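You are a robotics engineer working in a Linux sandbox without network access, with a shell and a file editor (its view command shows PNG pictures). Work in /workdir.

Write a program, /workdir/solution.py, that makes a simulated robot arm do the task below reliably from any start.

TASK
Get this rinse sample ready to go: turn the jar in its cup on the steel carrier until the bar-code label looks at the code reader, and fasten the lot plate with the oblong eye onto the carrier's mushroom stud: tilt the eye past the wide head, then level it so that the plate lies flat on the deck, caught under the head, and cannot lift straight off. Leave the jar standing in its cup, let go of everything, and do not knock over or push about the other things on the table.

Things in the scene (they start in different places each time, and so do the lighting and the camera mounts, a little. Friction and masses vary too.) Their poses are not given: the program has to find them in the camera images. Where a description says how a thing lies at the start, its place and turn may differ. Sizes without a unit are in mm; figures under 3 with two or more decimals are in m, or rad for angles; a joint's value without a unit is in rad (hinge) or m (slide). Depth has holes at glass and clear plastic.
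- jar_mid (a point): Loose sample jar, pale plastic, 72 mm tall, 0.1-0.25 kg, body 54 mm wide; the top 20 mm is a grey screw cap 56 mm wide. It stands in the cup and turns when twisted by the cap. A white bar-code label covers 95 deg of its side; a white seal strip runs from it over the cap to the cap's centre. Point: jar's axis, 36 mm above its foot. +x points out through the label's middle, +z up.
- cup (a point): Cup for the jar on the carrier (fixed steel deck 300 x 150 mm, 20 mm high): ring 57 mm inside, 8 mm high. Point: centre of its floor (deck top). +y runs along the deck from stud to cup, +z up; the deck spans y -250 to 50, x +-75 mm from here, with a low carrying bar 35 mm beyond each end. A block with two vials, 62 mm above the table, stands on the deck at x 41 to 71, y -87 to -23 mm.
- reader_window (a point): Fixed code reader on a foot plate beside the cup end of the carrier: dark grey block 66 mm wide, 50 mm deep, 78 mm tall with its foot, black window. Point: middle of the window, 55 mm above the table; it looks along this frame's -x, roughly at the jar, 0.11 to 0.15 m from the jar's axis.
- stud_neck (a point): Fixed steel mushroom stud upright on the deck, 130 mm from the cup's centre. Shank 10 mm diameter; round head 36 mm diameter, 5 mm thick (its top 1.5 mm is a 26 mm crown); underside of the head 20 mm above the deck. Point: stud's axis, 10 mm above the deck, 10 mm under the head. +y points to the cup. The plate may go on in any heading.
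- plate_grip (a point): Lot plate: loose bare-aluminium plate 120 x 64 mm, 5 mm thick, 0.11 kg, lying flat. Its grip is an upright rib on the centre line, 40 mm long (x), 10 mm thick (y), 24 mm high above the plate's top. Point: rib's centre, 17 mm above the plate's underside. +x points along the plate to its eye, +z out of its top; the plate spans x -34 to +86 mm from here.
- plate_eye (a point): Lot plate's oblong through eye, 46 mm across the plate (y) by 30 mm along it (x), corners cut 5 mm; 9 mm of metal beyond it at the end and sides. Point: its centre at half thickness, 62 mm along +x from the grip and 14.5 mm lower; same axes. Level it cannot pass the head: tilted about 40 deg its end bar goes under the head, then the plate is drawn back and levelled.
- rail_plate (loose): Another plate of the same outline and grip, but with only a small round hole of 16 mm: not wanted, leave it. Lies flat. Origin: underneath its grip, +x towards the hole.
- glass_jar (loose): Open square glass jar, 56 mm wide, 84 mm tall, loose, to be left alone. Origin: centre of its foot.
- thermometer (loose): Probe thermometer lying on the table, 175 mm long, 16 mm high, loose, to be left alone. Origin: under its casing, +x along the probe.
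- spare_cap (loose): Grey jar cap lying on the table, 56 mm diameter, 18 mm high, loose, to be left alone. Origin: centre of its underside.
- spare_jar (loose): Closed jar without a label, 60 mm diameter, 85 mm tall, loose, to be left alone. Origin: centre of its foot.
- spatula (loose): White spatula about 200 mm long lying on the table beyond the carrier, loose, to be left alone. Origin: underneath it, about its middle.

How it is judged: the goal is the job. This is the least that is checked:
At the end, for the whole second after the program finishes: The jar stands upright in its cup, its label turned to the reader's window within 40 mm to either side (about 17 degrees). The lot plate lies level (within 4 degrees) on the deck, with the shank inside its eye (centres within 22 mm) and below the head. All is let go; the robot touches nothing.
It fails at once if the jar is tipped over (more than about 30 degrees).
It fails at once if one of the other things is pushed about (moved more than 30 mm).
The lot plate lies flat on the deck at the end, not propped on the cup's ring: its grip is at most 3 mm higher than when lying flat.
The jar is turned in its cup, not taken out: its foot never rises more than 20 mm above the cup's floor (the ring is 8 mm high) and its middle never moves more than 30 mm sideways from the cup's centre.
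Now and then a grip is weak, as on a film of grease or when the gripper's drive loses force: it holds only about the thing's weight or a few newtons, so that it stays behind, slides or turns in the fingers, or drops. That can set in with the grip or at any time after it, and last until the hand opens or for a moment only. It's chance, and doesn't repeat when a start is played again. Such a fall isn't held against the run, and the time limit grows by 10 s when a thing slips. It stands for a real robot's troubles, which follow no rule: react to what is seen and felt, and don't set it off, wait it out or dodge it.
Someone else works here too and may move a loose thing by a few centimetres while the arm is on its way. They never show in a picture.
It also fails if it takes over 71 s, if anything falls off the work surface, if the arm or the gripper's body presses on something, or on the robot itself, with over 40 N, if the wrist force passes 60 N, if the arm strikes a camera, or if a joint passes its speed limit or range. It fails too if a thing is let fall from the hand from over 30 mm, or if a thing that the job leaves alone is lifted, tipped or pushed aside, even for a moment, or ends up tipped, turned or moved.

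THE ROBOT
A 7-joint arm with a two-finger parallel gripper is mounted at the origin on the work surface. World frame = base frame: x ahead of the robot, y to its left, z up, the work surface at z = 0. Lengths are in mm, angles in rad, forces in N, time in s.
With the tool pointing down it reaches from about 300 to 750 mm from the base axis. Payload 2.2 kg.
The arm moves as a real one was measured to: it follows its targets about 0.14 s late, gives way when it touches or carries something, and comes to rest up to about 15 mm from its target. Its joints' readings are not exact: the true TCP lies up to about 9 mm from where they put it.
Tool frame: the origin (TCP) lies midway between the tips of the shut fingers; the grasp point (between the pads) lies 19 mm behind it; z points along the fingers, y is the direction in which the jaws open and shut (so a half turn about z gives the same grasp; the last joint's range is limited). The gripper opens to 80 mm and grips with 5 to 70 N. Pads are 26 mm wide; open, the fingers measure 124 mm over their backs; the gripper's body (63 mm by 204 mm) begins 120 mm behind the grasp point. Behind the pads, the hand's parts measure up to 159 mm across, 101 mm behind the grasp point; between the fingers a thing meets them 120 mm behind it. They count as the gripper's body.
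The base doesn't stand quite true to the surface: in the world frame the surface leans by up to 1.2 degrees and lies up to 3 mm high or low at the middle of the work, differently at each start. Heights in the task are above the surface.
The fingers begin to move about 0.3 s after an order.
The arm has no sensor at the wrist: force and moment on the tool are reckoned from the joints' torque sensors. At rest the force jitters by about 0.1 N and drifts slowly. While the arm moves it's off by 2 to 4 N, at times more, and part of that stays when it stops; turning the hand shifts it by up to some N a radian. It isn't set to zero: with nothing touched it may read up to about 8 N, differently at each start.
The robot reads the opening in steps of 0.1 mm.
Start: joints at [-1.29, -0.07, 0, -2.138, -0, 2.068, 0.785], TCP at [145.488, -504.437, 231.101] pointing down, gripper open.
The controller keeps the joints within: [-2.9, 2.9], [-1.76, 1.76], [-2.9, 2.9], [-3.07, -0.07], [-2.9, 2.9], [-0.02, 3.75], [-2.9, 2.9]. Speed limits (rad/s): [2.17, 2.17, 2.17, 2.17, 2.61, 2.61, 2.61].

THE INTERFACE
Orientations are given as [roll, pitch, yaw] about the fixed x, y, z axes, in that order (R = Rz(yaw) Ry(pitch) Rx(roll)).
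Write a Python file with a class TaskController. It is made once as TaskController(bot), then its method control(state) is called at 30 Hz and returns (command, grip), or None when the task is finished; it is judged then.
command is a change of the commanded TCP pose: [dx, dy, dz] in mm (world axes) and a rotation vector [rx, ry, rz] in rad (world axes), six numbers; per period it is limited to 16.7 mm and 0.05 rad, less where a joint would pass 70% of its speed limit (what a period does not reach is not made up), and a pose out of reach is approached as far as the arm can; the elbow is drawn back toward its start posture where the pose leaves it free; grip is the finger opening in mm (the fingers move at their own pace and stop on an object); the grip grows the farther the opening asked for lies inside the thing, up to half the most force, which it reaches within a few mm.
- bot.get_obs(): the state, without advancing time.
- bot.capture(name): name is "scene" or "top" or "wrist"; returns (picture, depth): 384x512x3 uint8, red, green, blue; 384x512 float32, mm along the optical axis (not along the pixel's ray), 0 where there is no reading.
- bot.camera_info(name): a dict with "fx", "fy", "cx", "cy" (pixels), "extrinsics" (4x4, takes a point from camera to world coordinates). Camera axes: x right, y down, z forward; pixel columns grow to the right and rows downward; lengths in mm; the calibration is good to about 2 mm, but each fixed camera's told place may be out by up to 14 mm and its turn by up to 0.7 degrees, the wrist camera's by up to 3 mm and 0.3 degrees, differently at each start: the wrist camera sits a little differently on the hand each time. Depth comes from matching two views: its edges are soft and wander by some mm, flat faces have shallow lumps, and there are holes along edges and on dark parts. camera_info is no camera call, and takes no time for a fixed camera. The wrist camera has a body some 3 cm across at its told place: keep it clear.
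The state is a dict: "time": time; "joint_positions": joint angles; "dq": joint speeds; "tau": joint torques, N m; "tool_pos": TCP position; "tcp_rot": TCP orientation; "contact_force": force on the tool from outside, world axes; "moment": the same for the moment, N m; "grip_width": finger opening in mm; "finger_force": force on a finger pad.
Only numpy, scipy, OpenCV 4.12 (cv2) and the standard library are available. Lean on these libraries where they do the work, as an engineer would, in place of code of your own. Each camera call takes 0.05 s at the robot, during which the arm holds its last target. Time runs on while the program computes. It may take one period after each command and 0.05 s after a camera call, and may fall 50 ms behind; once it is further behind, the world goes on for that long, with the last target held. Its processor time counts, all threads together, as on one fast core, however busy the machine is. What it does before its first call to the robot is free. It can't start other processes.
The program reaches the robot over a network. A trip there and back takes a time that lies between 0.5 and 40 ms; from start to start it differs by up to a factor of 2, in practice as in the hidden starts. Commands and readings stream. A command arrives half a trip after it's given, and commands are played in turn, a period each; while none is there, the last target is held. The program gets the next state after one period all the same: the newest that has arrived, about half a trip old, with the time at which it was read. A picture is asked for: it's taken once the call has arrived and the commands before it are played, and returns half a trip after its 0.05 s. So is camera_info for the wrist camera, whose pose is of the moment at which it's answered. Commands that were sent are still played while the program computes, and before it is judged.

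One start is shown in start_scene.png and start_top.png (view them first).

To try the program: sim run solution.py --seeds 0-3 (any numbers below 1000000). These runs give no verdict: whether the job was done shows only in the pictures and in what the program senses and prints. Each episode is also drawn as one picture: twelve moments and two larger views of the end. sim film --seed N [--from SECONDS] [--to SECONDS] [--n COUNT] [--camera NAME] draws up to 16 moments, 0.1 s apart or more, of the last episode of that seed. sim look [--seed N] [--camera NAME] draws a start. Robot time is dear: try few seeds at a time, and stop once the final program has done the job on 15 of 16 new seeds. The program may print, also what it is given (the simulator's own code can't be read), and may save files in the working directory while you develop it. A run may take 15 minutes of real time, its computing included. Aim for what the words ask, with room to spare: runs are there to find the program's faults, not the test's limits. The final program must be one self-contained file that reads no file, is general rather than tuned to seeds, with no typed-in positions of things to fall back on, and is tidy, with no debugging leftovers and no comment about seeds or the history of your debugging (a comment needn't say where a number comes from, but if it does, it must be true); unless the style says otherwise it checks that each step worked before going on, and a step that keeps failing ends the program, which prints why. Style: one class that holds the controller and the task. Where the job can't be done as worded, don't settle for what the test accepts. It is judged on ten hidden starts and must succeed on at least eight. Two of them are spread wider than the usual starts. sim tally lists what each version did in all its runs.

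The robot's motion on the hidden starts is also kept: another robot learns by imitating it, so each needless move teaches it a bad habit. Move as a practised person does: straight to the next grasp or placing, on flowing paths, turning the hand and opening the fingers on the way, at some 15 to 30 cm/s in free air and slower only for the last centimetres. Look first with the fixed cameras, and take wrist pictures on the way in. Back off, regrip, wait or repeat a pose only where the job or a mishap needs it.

View /workdir/start_scene.png

View /workdir/start_top.png

```bash
cd /workdir; ls -la; sim --help; sim run --help; sim look --help; sim film --help; nproc; python3 -V; python3 -c "import matplotlib; print('mpl')"
```

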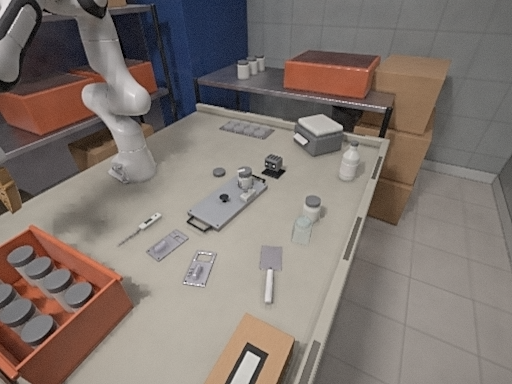

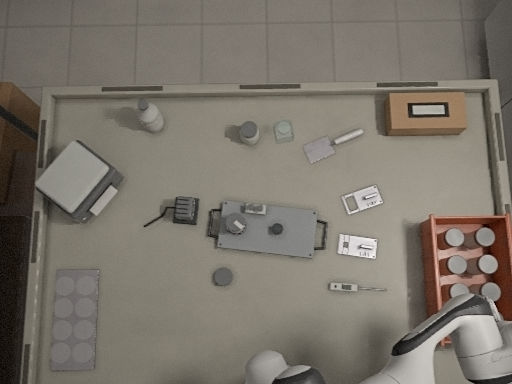

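```text
total 552
drwxr-xr-x  3 agent agent   4096 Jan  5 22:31 .
drwxr-xr-x 23 root  root    4096 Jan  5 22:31 ..
drwxr-xr-x  2 agent agent   4096 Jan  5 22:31 pics
-rw-r--r--  1 agent agent 291512 Jan  1  1970 start_scene.png
-rw-r--r--  1 agent agent 256096 Jan  1  1970 start_top.png
usage: sim [-h] {run,look,film,tally} ...

positional arguments:
  {run,look,film,tally}

options:
  -h, --help            show this help message and exit
usage: sim run [-h] [--seeds SEEDS] [--film] program

positional arguments:
  program

options:
  -h, --help     show this help message and exit
  --seeds SEEDS
  --film
usage: sim look [-h] [--seed SEED] [--camera CAMERA]

options:
  -h, --help       show this help message and exit
  --seed SEED
  --camera CAMERA
usage: sim film [-h] [--seed SEED] [--from START] [--to STOP] [--n N]
                [--camera CAMERA]

options:
  -h, --help       show this help message and exit
  --seed SEED
  --from START
  --to STOP
  --n N
  --camera CAMERA
4
Python 3.13.15
Traceback (most recent call last):
  File "<string>", line 1, in <module>
    import matplotlib; print('mpl')
    ^^^^^^^^^^^^^^^^^
ModuleNotFoundError: No module named 'matplotlib'
```

```bash
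cd /workdir; mkdir -p data; cat > probe0.py <<'E'
import numpy as np, pickle, time, os
class TaskController:
    def __init__(s, bot):
        s.bot=bot
    def control(s, st):
        d={'st':st}
        for n in ('top','scene','wrist'):
            d[n]=(*s.bot.capture(n), s.bot.camera_info(n))
        d['top2']=(*s.bot.capture('top'), s.bot.camera_info('top'))
        tag='%.3f'%d['top'][2]['extrinsics'][0][3]
        pickle.dump(d,open('/workdir/data/start_%s.pkl'%tag,'wb'))
        print(tag)
        np.set_printoptions(precision=3,suppress=True)
        if len(os.listdir('/workdir/data'))<=1:
            print(st)
            for n in ('top','scene','wrist'): print(n,d[n][2])
        return None
E
time sim run probe0.py --seeds 0-7; ls data pics
```

```text
seed 0: ran (1.51 s)
  peaks (forces smoothed over 0.04 s; joint_speed as a share of its limit): {'wrist_N': 0.05, 'joint_speed': 0.0}
  printed:
    240.956
    {'time': 0.0, 'joint_positions': array([-1.29 , -0.071,  0.   , -2.138, -0.   ,  2.068,  0.785]), 'dq': array([-0.003, -0.001, -0.002, -0.   ,  0.002,  0.004,  0.   ]), 'tau': array([ -1.105, -28.274,  -1.122,  23.651,   0.281,   2.716,   0.049]), 'tool_pos': array([ 145.477, -504.362,  231.276]), 'tcp_rot': array([ 3.142, -0.   , -1.29 ]), 'contact_force': array([ 1.589,  0.998, -1.54 ]), 'moment': array([ 0.165, -0.197,  0.043]), 'finger_force': 0.0, 'grip_width': 80.497}
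    top {'fx': 526.2958824300958, 'fy': 526.2958824300958, 'cx': 262.1597133362137, 'cy': 194.57643160425962, 'extrinsics': array([[   0.014,   -0.98 ,    0.199,  240.956],
           [  -1.   ,   -0.012,    0.011,   11.969],
           [  -0.008,   -0.199,   -0.98 , 1658.282],
           [   0.   ,    0.   ,    0.   ,    1.   ]])}
    scene {'fx': 268.29880849877765, 'fy': 268.29880849877765, 'cx': 256.23101755752737, 'cy': 195.02387432811813, 'extrinsics': array([[   0.856,    0.316,   -0.409,  965.334],
           [   0.517,   -0.51 ,    0.688, -663.849],
           [   0.009,   -0.8  ,   -0.6  ,  672.259],
           [   0.   ,    0.   ,    0.   ,    1.   ]])}
    wrist {'fx': 270.90319511986365, 'fy': 270.90319511986365, 'cx': 253.01169680325262, 'cy': 192.72038637403847, 'extrinsics': array([[  -0.961,   -0.269,   -0.068,  179.282],
           [  -0.277,    0.932,    0.232, -568.572],
           [   0.001,    0.242,   -0.97 ,  417.031],
           [   0.   ,    0.   ,    0.   ,    1.   ]])}
seed 1: ran (1.51 s)
  peaks (forces smoothed over 0.04 s; joint_speed as a share of its limit): {'wrist_N': 0.07, 'joint_speed': 0.0}
  printed:
    256.896
seed 2: ran (1.51 s)
  peaks (forces smoothed over 0.04 s; joint_speed as a share of its limit): {'wrist_N': 0.05, 'joint_speed': 0.0}
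  printed:
    228.889
seed 3: ran (1.51 s)
  peaks (forces smoothed over 0.04 s; joint_speed as a share of its limit): {'wrist_N': 0.04, 'joint_speed': 0.0}
  printed:
    229.525
seed 4: ran (1.51 s)
  peaks (forces smoothed over 0.04 s; joint_speed as a share of its limit): {'wrist_N': 0.04, 'joint_speed': 0.0}
  printed:
    267.613
seed 5: ran (1.51 s)
  peaks (forces smoothed over 0.04 s; joint_speed as a share of its limit): {'wrist_N': 0.05, 'joint_speed': 0.0}
  printed:
    238.453
seed 6: ran (1.51 s)
  peaks (forces smoothed over 0.04 s; joint_speed as a share of its limit): {'wrist_N': 0.06, 'joint_speed': 0.0}
  printed:
    249.437
seed 7: ran (1.51 s)
  peaks (forces smoothed over 0.04 s; joint_speed as a share of its limit): {'wrist_N': 0.06, 'joint_speed': 0.0}
  printed:
    197.321
8 run
data:
start_197.321.pkl
start_228.889.pkl
start_229.525.pkl
start_238.453.pkl
start_240.956.pkl
start_249.437.pkl
start_256.896.pkl
start_267.613.pkl

pics:

real	0m13.859s
user	0m0.026s
sys	0m0.019s
```

```bash
cd /workdir; i=0; for t in 240.956 256.896 228.889 229.525 267.613 238.453 249.437 197.321; do mv data/start_$t.pkl data/s$i.pkl; i=$((i+1)); done
cat > v0.py <<'E'
import numpy as np,cv2,pickle
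def cloud(dep,info):
    v,u=np.mgrid[:384,:512]
    P=np.stack([(u-info['cx'])/info['fx']*dep,(v-info['cy'])/info['fy']*dep,dep],-1)
    E=info['extrinsics'];return P@E[:3,:3].T+E[:3,3]
if __name__=='__main__':
  ims=[];ds=[]
  for i in range(8):
    d=pickle.load(open(f'data/s{i}.pkl','rb'))
    im,dep,info=d['top'];P=cloud(dep,info)
    ims.append(im[...,::-1])
    h=cv2.applyColorMap(np.clip((P[...,2]+30)*2,0,255).astype('u1'),cv2.COLORMAP_TURBO);h[dep==0]=0
    ds.append(h)
  cv2.imwrite('pics/a.png',np.vstack([np.hstack(ims[:4]),np.hstack(ims[4:]),np.hstack(ds[:4]),np.hstack(ds[4:])]))
  cv2.imwrite('pics/b.png',cv2.resize(np.vstack([np.hstack([ims[i][110:310,130:430],ds[i][110:310,130:430]]) for i in (0,1)]),None,fx=3.3,fy=3.3,interpolation=cv2.INTER_CUBIC))
E
python3 v0.py
```

View /workdir/pics/a.png

View /workdir/pics/b.png

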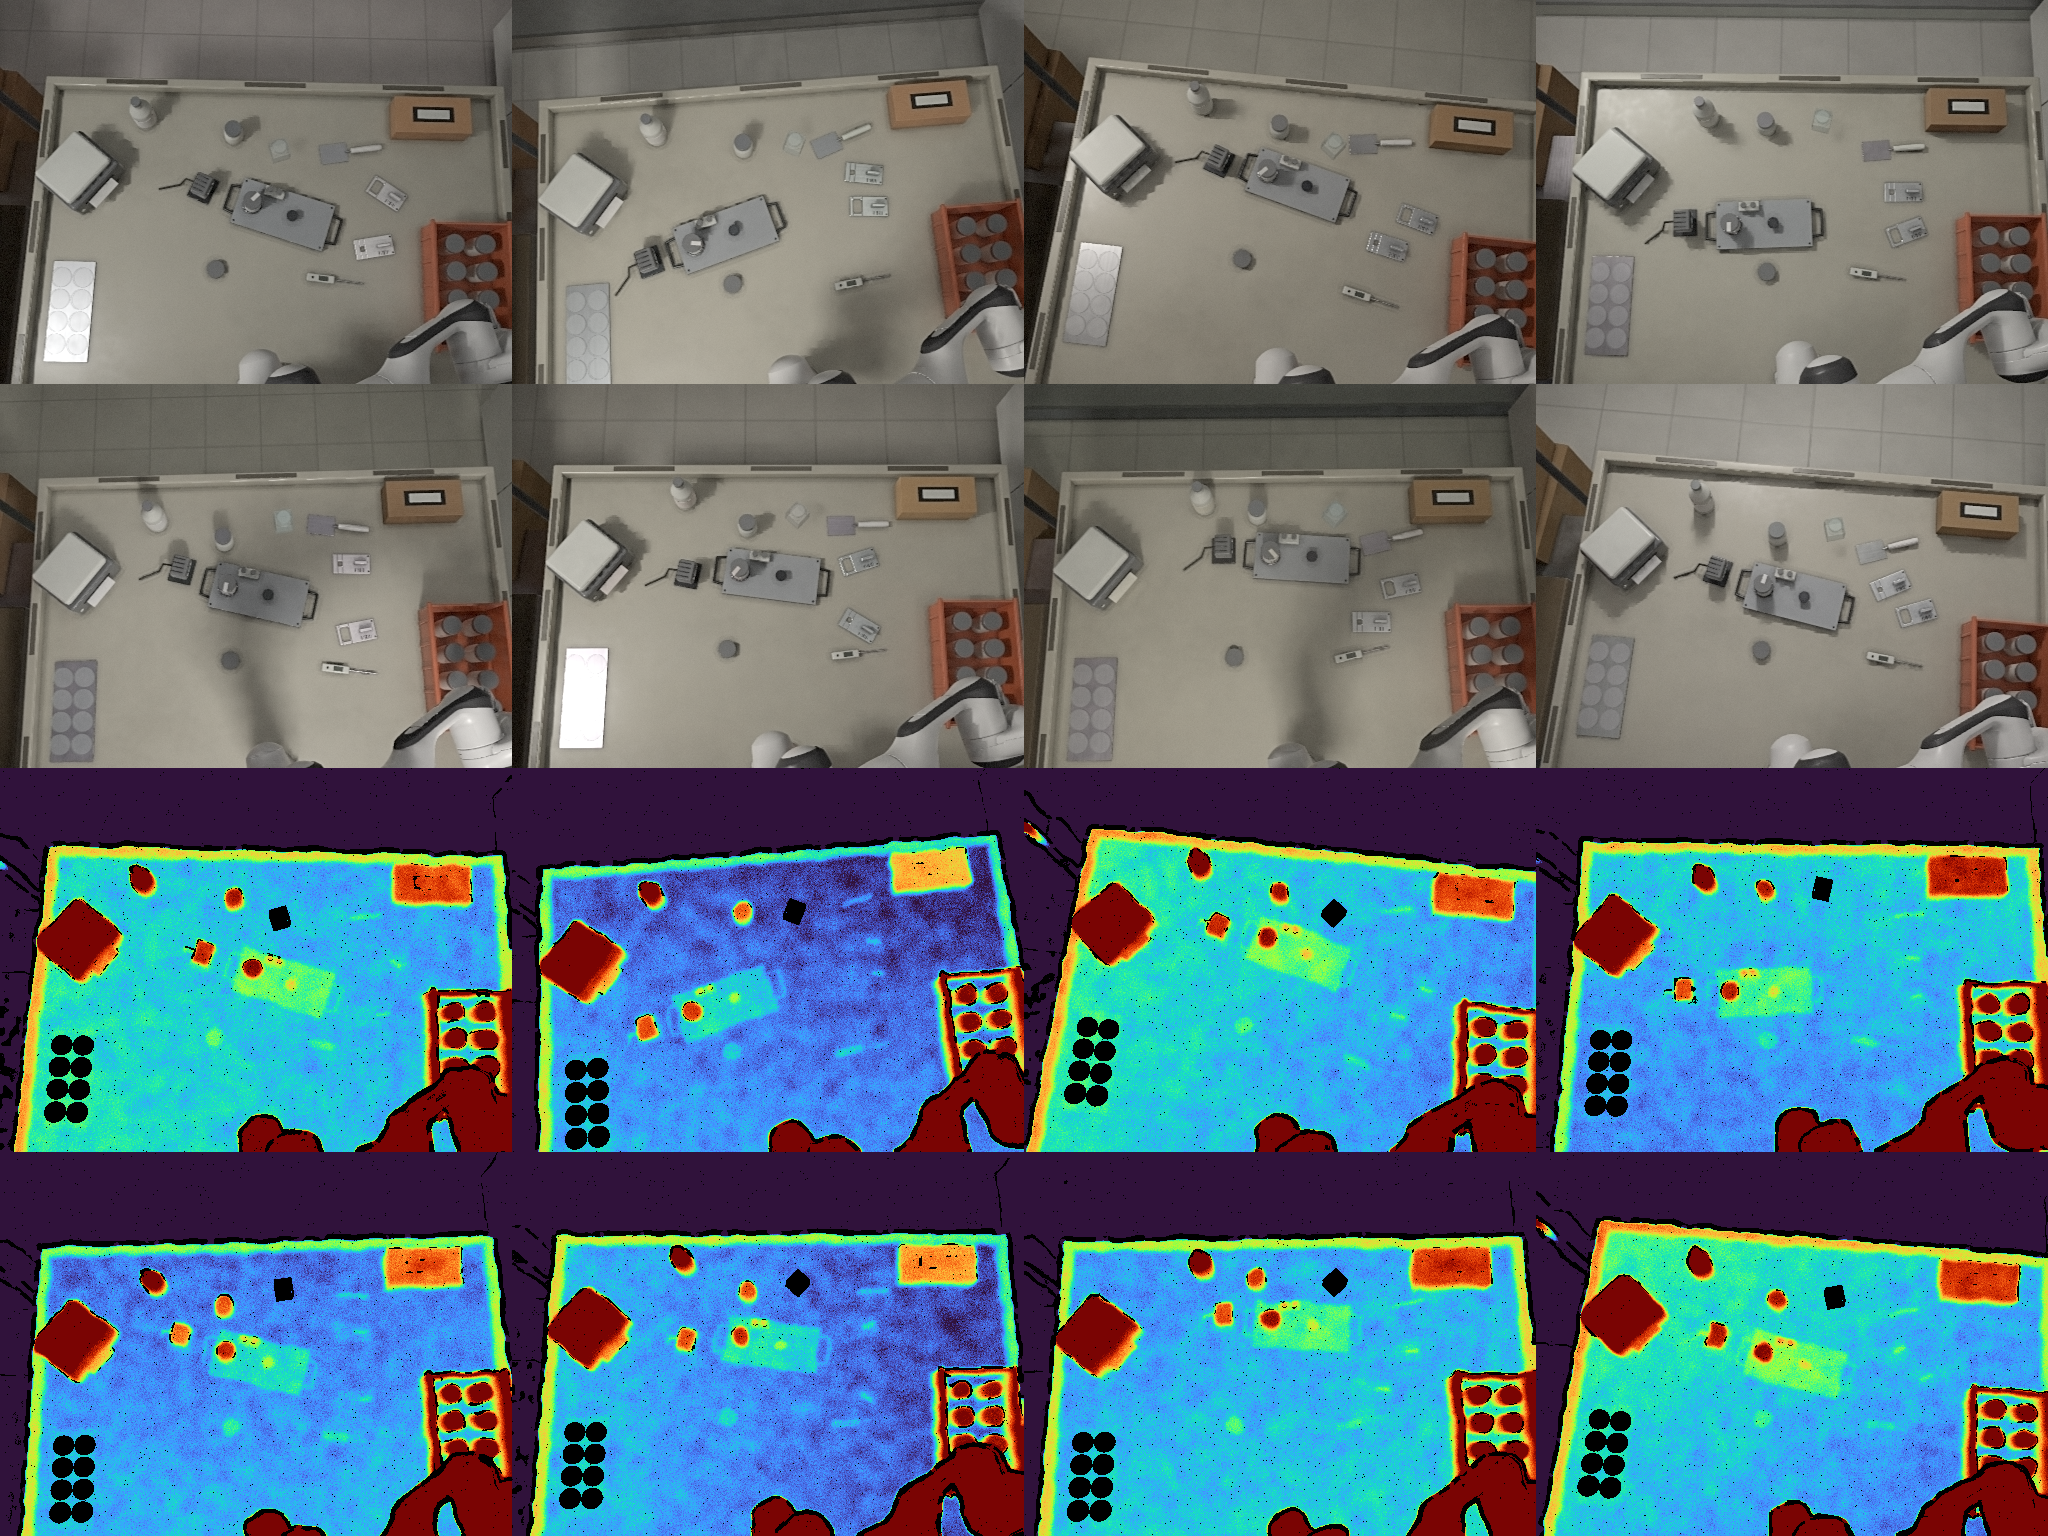

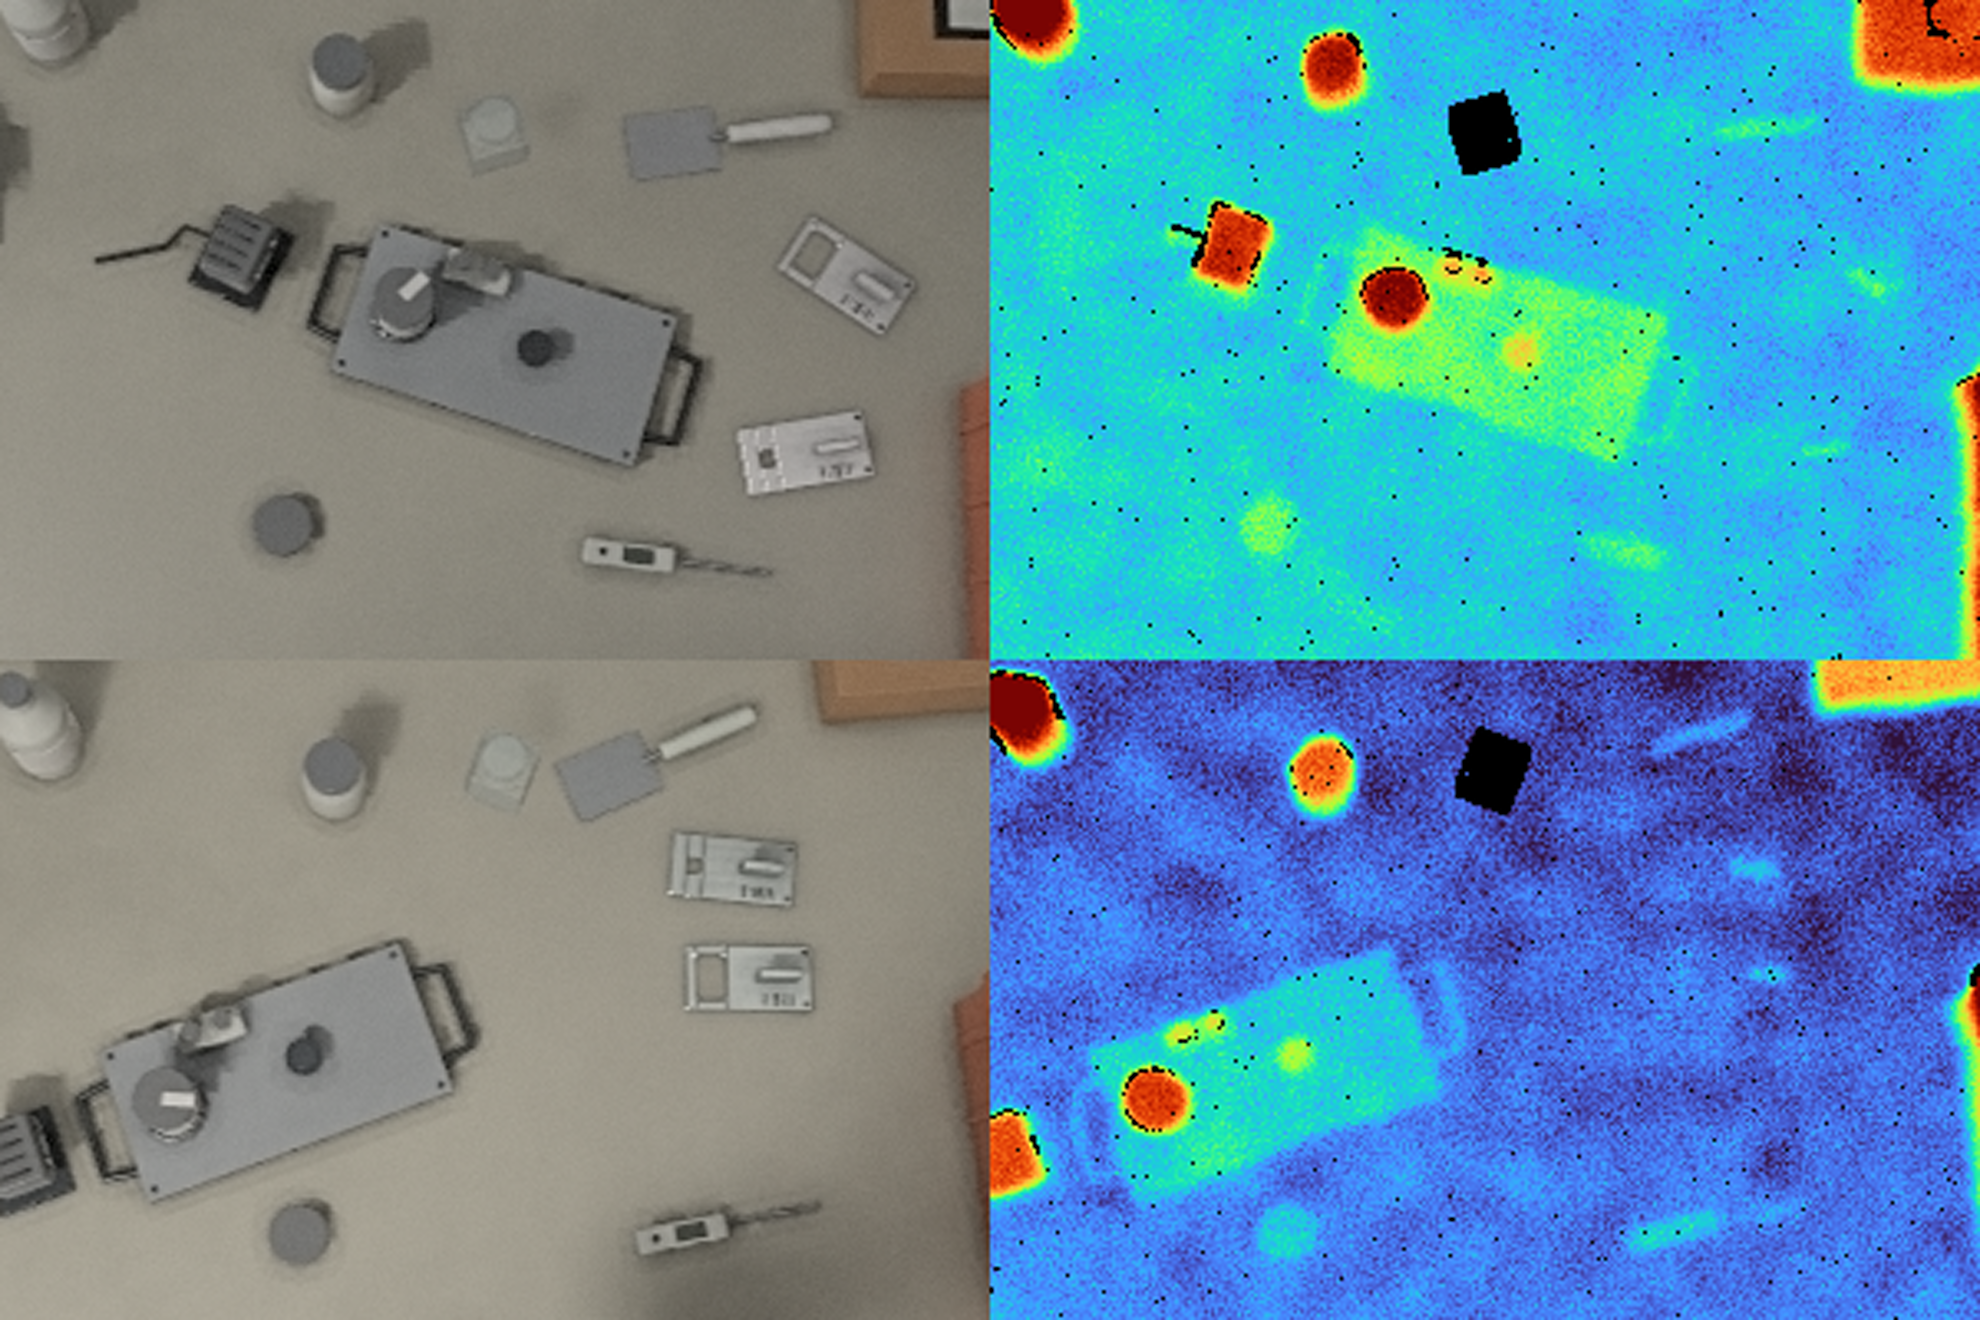

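```bash
cd /workdir; cat > v1.py <<'E'
import numpy as np,cv2,pickle
rows=[]
for i in range(8):
    d=pickle.load(open(f'data/s{i}.pkl','rb'))
    im=d['top'][0][140:290,290:420]
    f=cv2.GaussianBlur(im.astype('f4'),(0,0),.7)+1
    c=np.log(f[...,2]*2/(f[...,0]+f[...,1]))
    c=cv2.applyColorMap(np.clip((c+.25)*700,0,255).astype('u1'),cv2.COLORMAP_TURBO)
    rows.append(np.vstack([im[...,::-1],c]))
cv2.imwrite('pics/a.png',cv2.resize(np.vstack([np.hstack(rows[:4]),np.hstack(rows[4:])]),None,fx=3,fy=3,interpolation=cv2.INTER_CUBIC))
im,dep,info=d['wrist']
h=cv2.applyColorMap(np.clip(dep/2,0,255).astype('u1'),cv2.COLORMAP_TURBO);h[dep==0]=0
cv2.imwrite('pics/b.png',cv2.resize(np.hstack([im[...,::-1],h]),None,fx=1.8,fy=1.8))
from scipy.spatial.transform import Rotation as R
np.set_printoptions(precision=3,suppress=True)
for i in range(8):
    d=pickle.load(open(f'data/s{i}.pkl','rb'));st=d['st'];T=np.eye(4);T[:3,:3]=R.from_euler('xyz',st['tcp_rot']).as_matrix();T[:3,3]=st['tool_pos']
    X=np.linalg.inv(T)@d['wrist'][2]['extrinsics'];print(X[:3,3],R.from_matrix(X[:3,:3]).as_euler('xyz',degrees=True),[round(d['wrist'][2][k],1) for k in('fx','cx','cy')])
E
python3 v1.py
```

View /workdir/pics/a.png

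View /workdir/pics/b.png

```text
[  71.111  -14.686 -185.737] [-13.993   0.044  89.997] [270.9, 253.0, 192.7]
[  71.11   -14.685 -185.74 ] [-13.994   0.044  89.998] [270.9, 253.0, 192.7]
[  71.11   -14.676 -185.736] [-13.994   0.044  89.998] [270.9, 253.0, 192.7]
[  71.11   -14.685 -185.737] [-13.994   0.045  89.997] [270.9, 253.0, 192.7]
[  71.108  -14.683 -185.735] [-13.994   0.044  89.998] [270.9, 253.0, 192.7]
[  71.115  -14.681 -185.74 ] [-13.993   0.044  89.998] [270.9, 253.0, 192.7]
[  71.109  -14.69  -185.734] [-13.994   0.044  89.997] [270.9, 253.0, 192.7]
[  71.111  -14.688 -185.743] [-13.993   0.044  89.997] [270.9, 253.0, 192.7]
```

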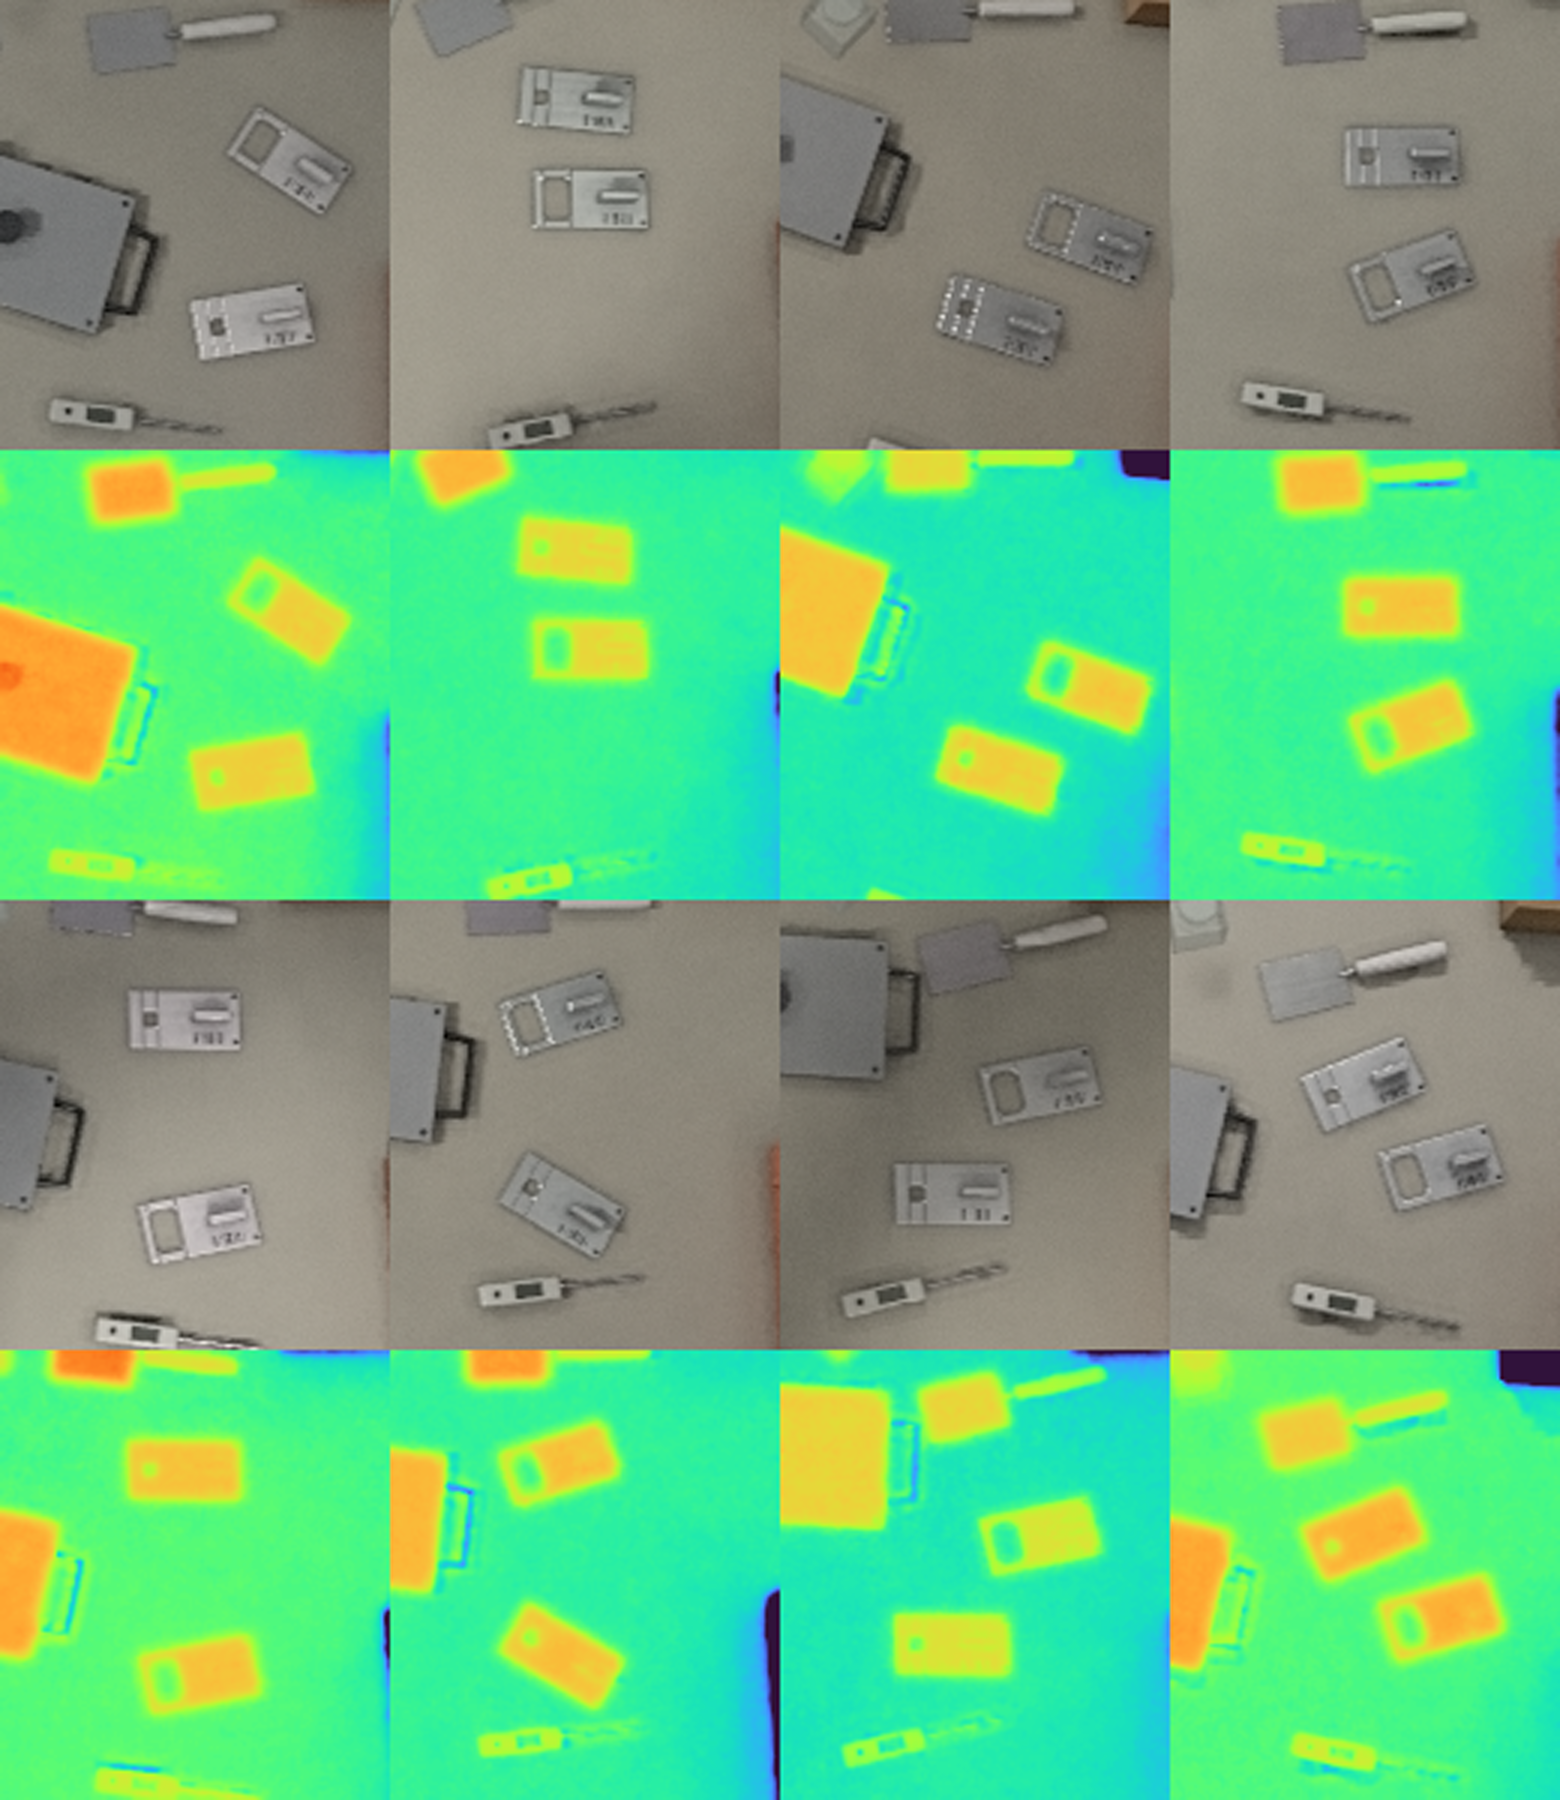

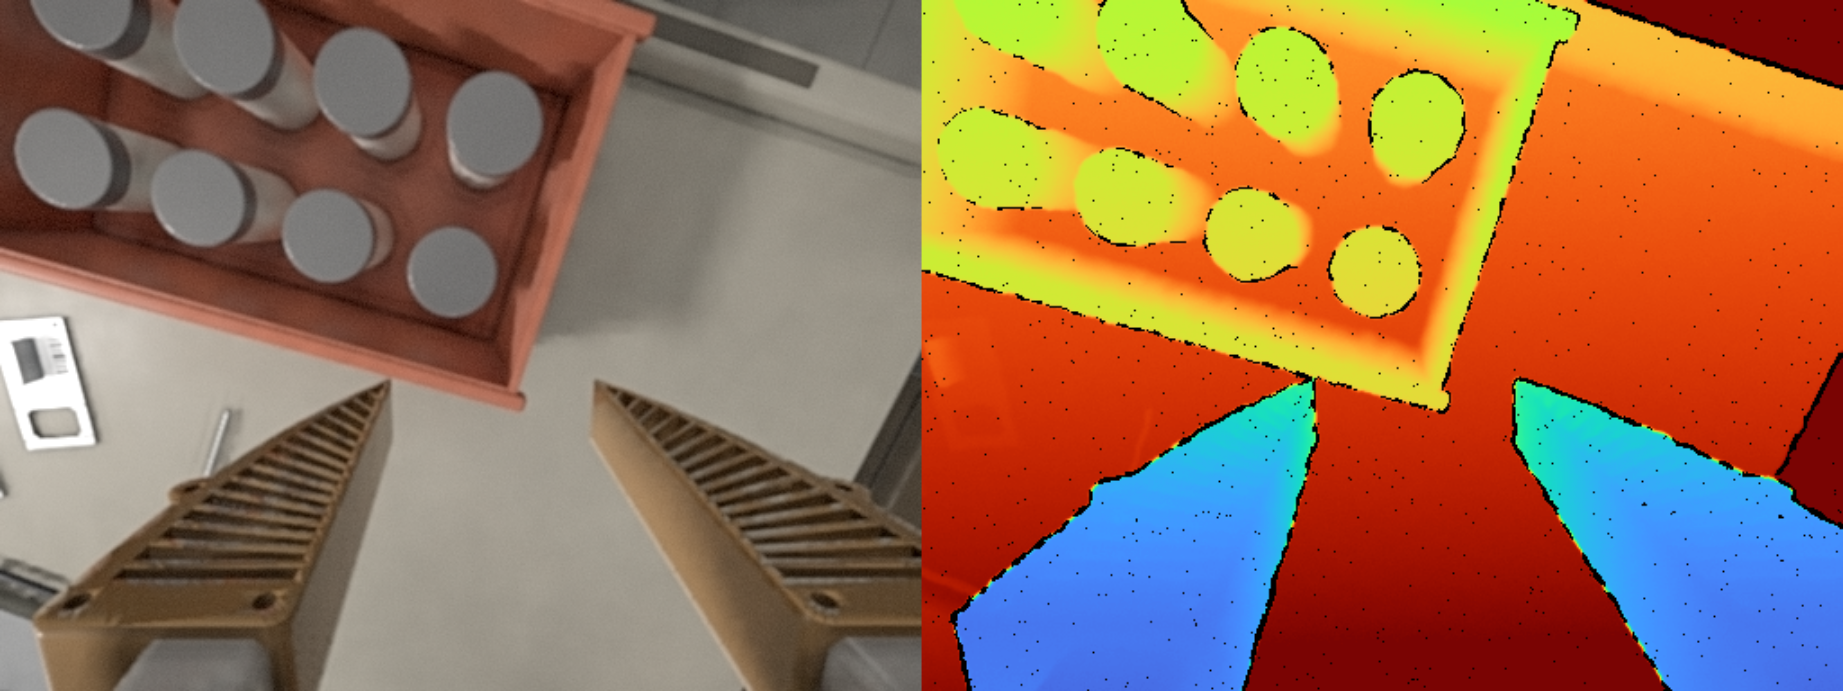

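```bash
cd /workdir; cat > sv.py <<'E'
import numpy as np,cv2,pickle,time
from scipy.spatial.transform import Rotation as R
def cloud(dep,info):
    v,u=np.mgrid[:384,:512]
    P=np.stack([(u-info['cx'])/info['fx']*dep,(v-info['cy'])/info['fy']*dep,dep],-1)
    E=info['extrinsics'];return P@E[:3,:3].T+E[:3,3]
def survey(im,dep,info):
    P=cloud(dep,info);r=np.hypot(P[...,0],P[...,1])
    ok=(dep>0)&(abs(P[...,2])<50)&(r<850)&(P[...,0]>150)
    Q=P[ok][::7];A=np.c_[Q[:,:2],np.ones(len(Q))];k=np.ones(len(Q),bool)
    for tol in(15,8,5,5,5):
        c=np.linalg.lstsq(A[k],Q[k,2],rcond=None)[0];k=abs(A@c-Q[:,2])<tol
    H=P[...,2]-P[...,:2]@c[:2]-c[2]
    f=cv2.GaussianBlur(im.astype('f4'),(0,0),.7)+1
    B=np.log(f[...,2]*2/(f[...,0]+f[...,1]));B-=np.median(B[ok&(abs(H)<4)])
    n,L,S,_=cv2.connectedComponentsWithStats(((B>.04)&(r<900)&(H>-20)|((dep==0)&(B>.04))).astype('u1'))
    out={};best=0
    for i in range(1,n):
        m=(L==i)&(dep>0)
        if m.sum()<300:continue
        (x,y),(w,h),a=cv2.minAreaRect(P[m][:,:2].astype('f4'))
        if w<h:w,h,a=h,w,a+90
        a=np.radians(a)
        for aa in(a,a+np.pi):
            e=np.array([np.cos(aa),np.sin(aa)])
            if 105<w<135 and 55<h<75:
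                s=np.median(B[m])-B[np.linalg.norm(P[...,:2]-([x,y]+36*e),axis=-1)<15].mean()
                if s>best:best=s;g=[x,y]-26*e;out['plate']=(*g,np.arctan2(e[1],e[0]))
            if 280<w<340 and 135<h<175 and np.median(H[m])>12:
                j=[x,y]+100*e
                if np.median(H[np.linalg.norm(P[...,:2]-j,axis=-1)<15])>60:out['cup']=(*j,np.arctan2(e[1],e[0]))
    return out
E
cat sv.py - > probe1.py <<'E'
class TaskController:
    def __init__(s,bot):
        s.bot=bot;s.g=s.run();s.log=[];s.pics=[];s.grip=80
    def control(s,st):
        s.st=st
        try:c=next(s.g)
        except StopIteration:
            pickle.dump((s.log,s.pics,s.o),open('/workdir/data/p1_%d.pkl'%s.o['cup'][0],'wb'));return None
        s.log.append((st,s.p.copy(),s.r.as_matrix(),s.grip));return c,s.grip
    def snap(s,tag):
        t0=s.bot.get_obs()['time'];im,dep=s.bot.capture('wrist');st=s.bot.get_obs()
        s.pics.append((tag,im,dep,t0,st))
    def move(s,p,yaw,tilt,T,snaps=0):
        a=np.r_[s.p,s.yaw,s.tilt];b=np.r_[p,yaw,tilt];n=int(T*30)
        for i in range(1,n+1):
            u=i/n;x=a+(b-a)*u*u*(3-2*u)
            r=R.from_euler('xyz',[np.pi,x[4],x[3]])
            c=np.r_[x[:3]-s.p,(r*s.r.inv()).as_rotvec()];s.p=x[:3];s.r=r;s.yaw,s.tilt=x[3:]
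            yield c
            if snaps and i%snaps==0:s.snap('mv')
    def wait(s,T):
        for i in range(int(T*30)):yield np.zeros(6)
    def run(s):
        s.p=s.st['tool_pos'].copy();s.r=R.from_euler('xyz',s.st['tcp_rot']);s.yaw=s.st['tcp_rot'][2];s.tilt=0
        o=s.o=survey(*s.bot.capture('top'),s.bot.camera_info('top'));print(o)
        x,y,a=o['plate'];s.grip=50
        yield from s.move([x,y,190],a,0,3.0)
        yield from s.wait(.8);s.snap('hi')
        yield from s.move([x,y,60],a,0,1.2,7)
        yield from s.wait(.8);s.snap('lo')
        s.grip=60
        yield from s.move(s.p+([x,y,60]-s.st['tool_pos']),a,0,.3)
        yield from s.wait(.8)
        f0=s.st['contact_force'][2]
        while s.st['contact_force'][2]-f0<9 and s.p[2]>-30:
            s.p=s.p-[0,0,1];yield np.array([0,0,-1,0,0,0.])
        print('touch',s.st['tool_pos'],s.p);z=s.st['tool_pos'][2];s.snap('touch')
        while s.st['tool_pos'][2]<z+1:
            s.p=s.p+[0,0,.7];yield np.array([0,0,.7,0,0,0.])
        s.grip=0
        yield from s.wait(1.5);s.snap('grasp')
        yield from s.move(s.p+[0,0,80],a,0,.8);s.snap('lift')
        x,y,a=o['cup'];e=np.array([np.cos(a),np.sin(a),0]);c=np.array([x,y,0])
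        yield from s.move(c-180*e+[0,0,120],a,.7,2,10)
        yield from s.wait(.8);s.snap('tilt')
        for d in([3,0,0],[-3,0,0],[0,3,0],[0,-3,0],[0,0,-3]):
            yield from s.move(s.p+d,a,.7,.1);yield from s.wait(.6)
        yield from s.move(c-60*e+[0,0,180],a,0,1.5)
        yield from s.wait(.6);s.snap('jar')
E
sim run probe1.py --seeds 0-1; ls data pics
```

```text
seed 0: ran (23.77 s, 0.16 s of it while the program computed)
  peaks (forces smoothed over 0.04 s; joint_speed as a share of its limit): {'wrist_N': 8.7, 'joint_speed': 0.28}
  printed:
    {'plate': (np.float64(571.5273316545204), np.float64(-387.70785780532924), np.float64(0.9640209716619432)), 'cup': (np.float64(545.7169397050187), np.float64(62.04704464386329), np.float64(1.2705624644598326))}
    touch [ 573.48643457 -388.56807201    5.42554464] [ 572.70901294 -387.11821145  -11.65783648]
seed 1: ran (23.62 s, 0.09 s of it while the program computed)
  peaks (forces smoothed over 0.04 s; joint_speed as a share of its limit): {'wrist_N': 9.16, 'joint_speed': 0.42}
  printed:
    {'plate': (np.float64(511.54287549084466), np.float64(-284.9954733281529), np.float64(1.4760724805107401)), 'cup': (np.float64(430.2205598808168), np.float64(308.1793972994601), np.float64(1.841157045129351))}
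    touch [ 513.2714356  -288.6086501     7.39159705] [ 511.22377472 -287.37284255   -9.76408343]
seed 0 drawn, picture: /workdir/pics/film_10_0.png
seed 1 drawn, picture: /workdir/pics/film_10_1.png
2 run
data:
p1_430.pkl
p1_545.pkl
s0.pkl
s1.pkl
s2.pkl
s3.pkl
s4.pkl
s5.pkl
s6.pkl
s7.pkl

pics:
a.png
b.png
film_10_0.png
film_10_1.png
```

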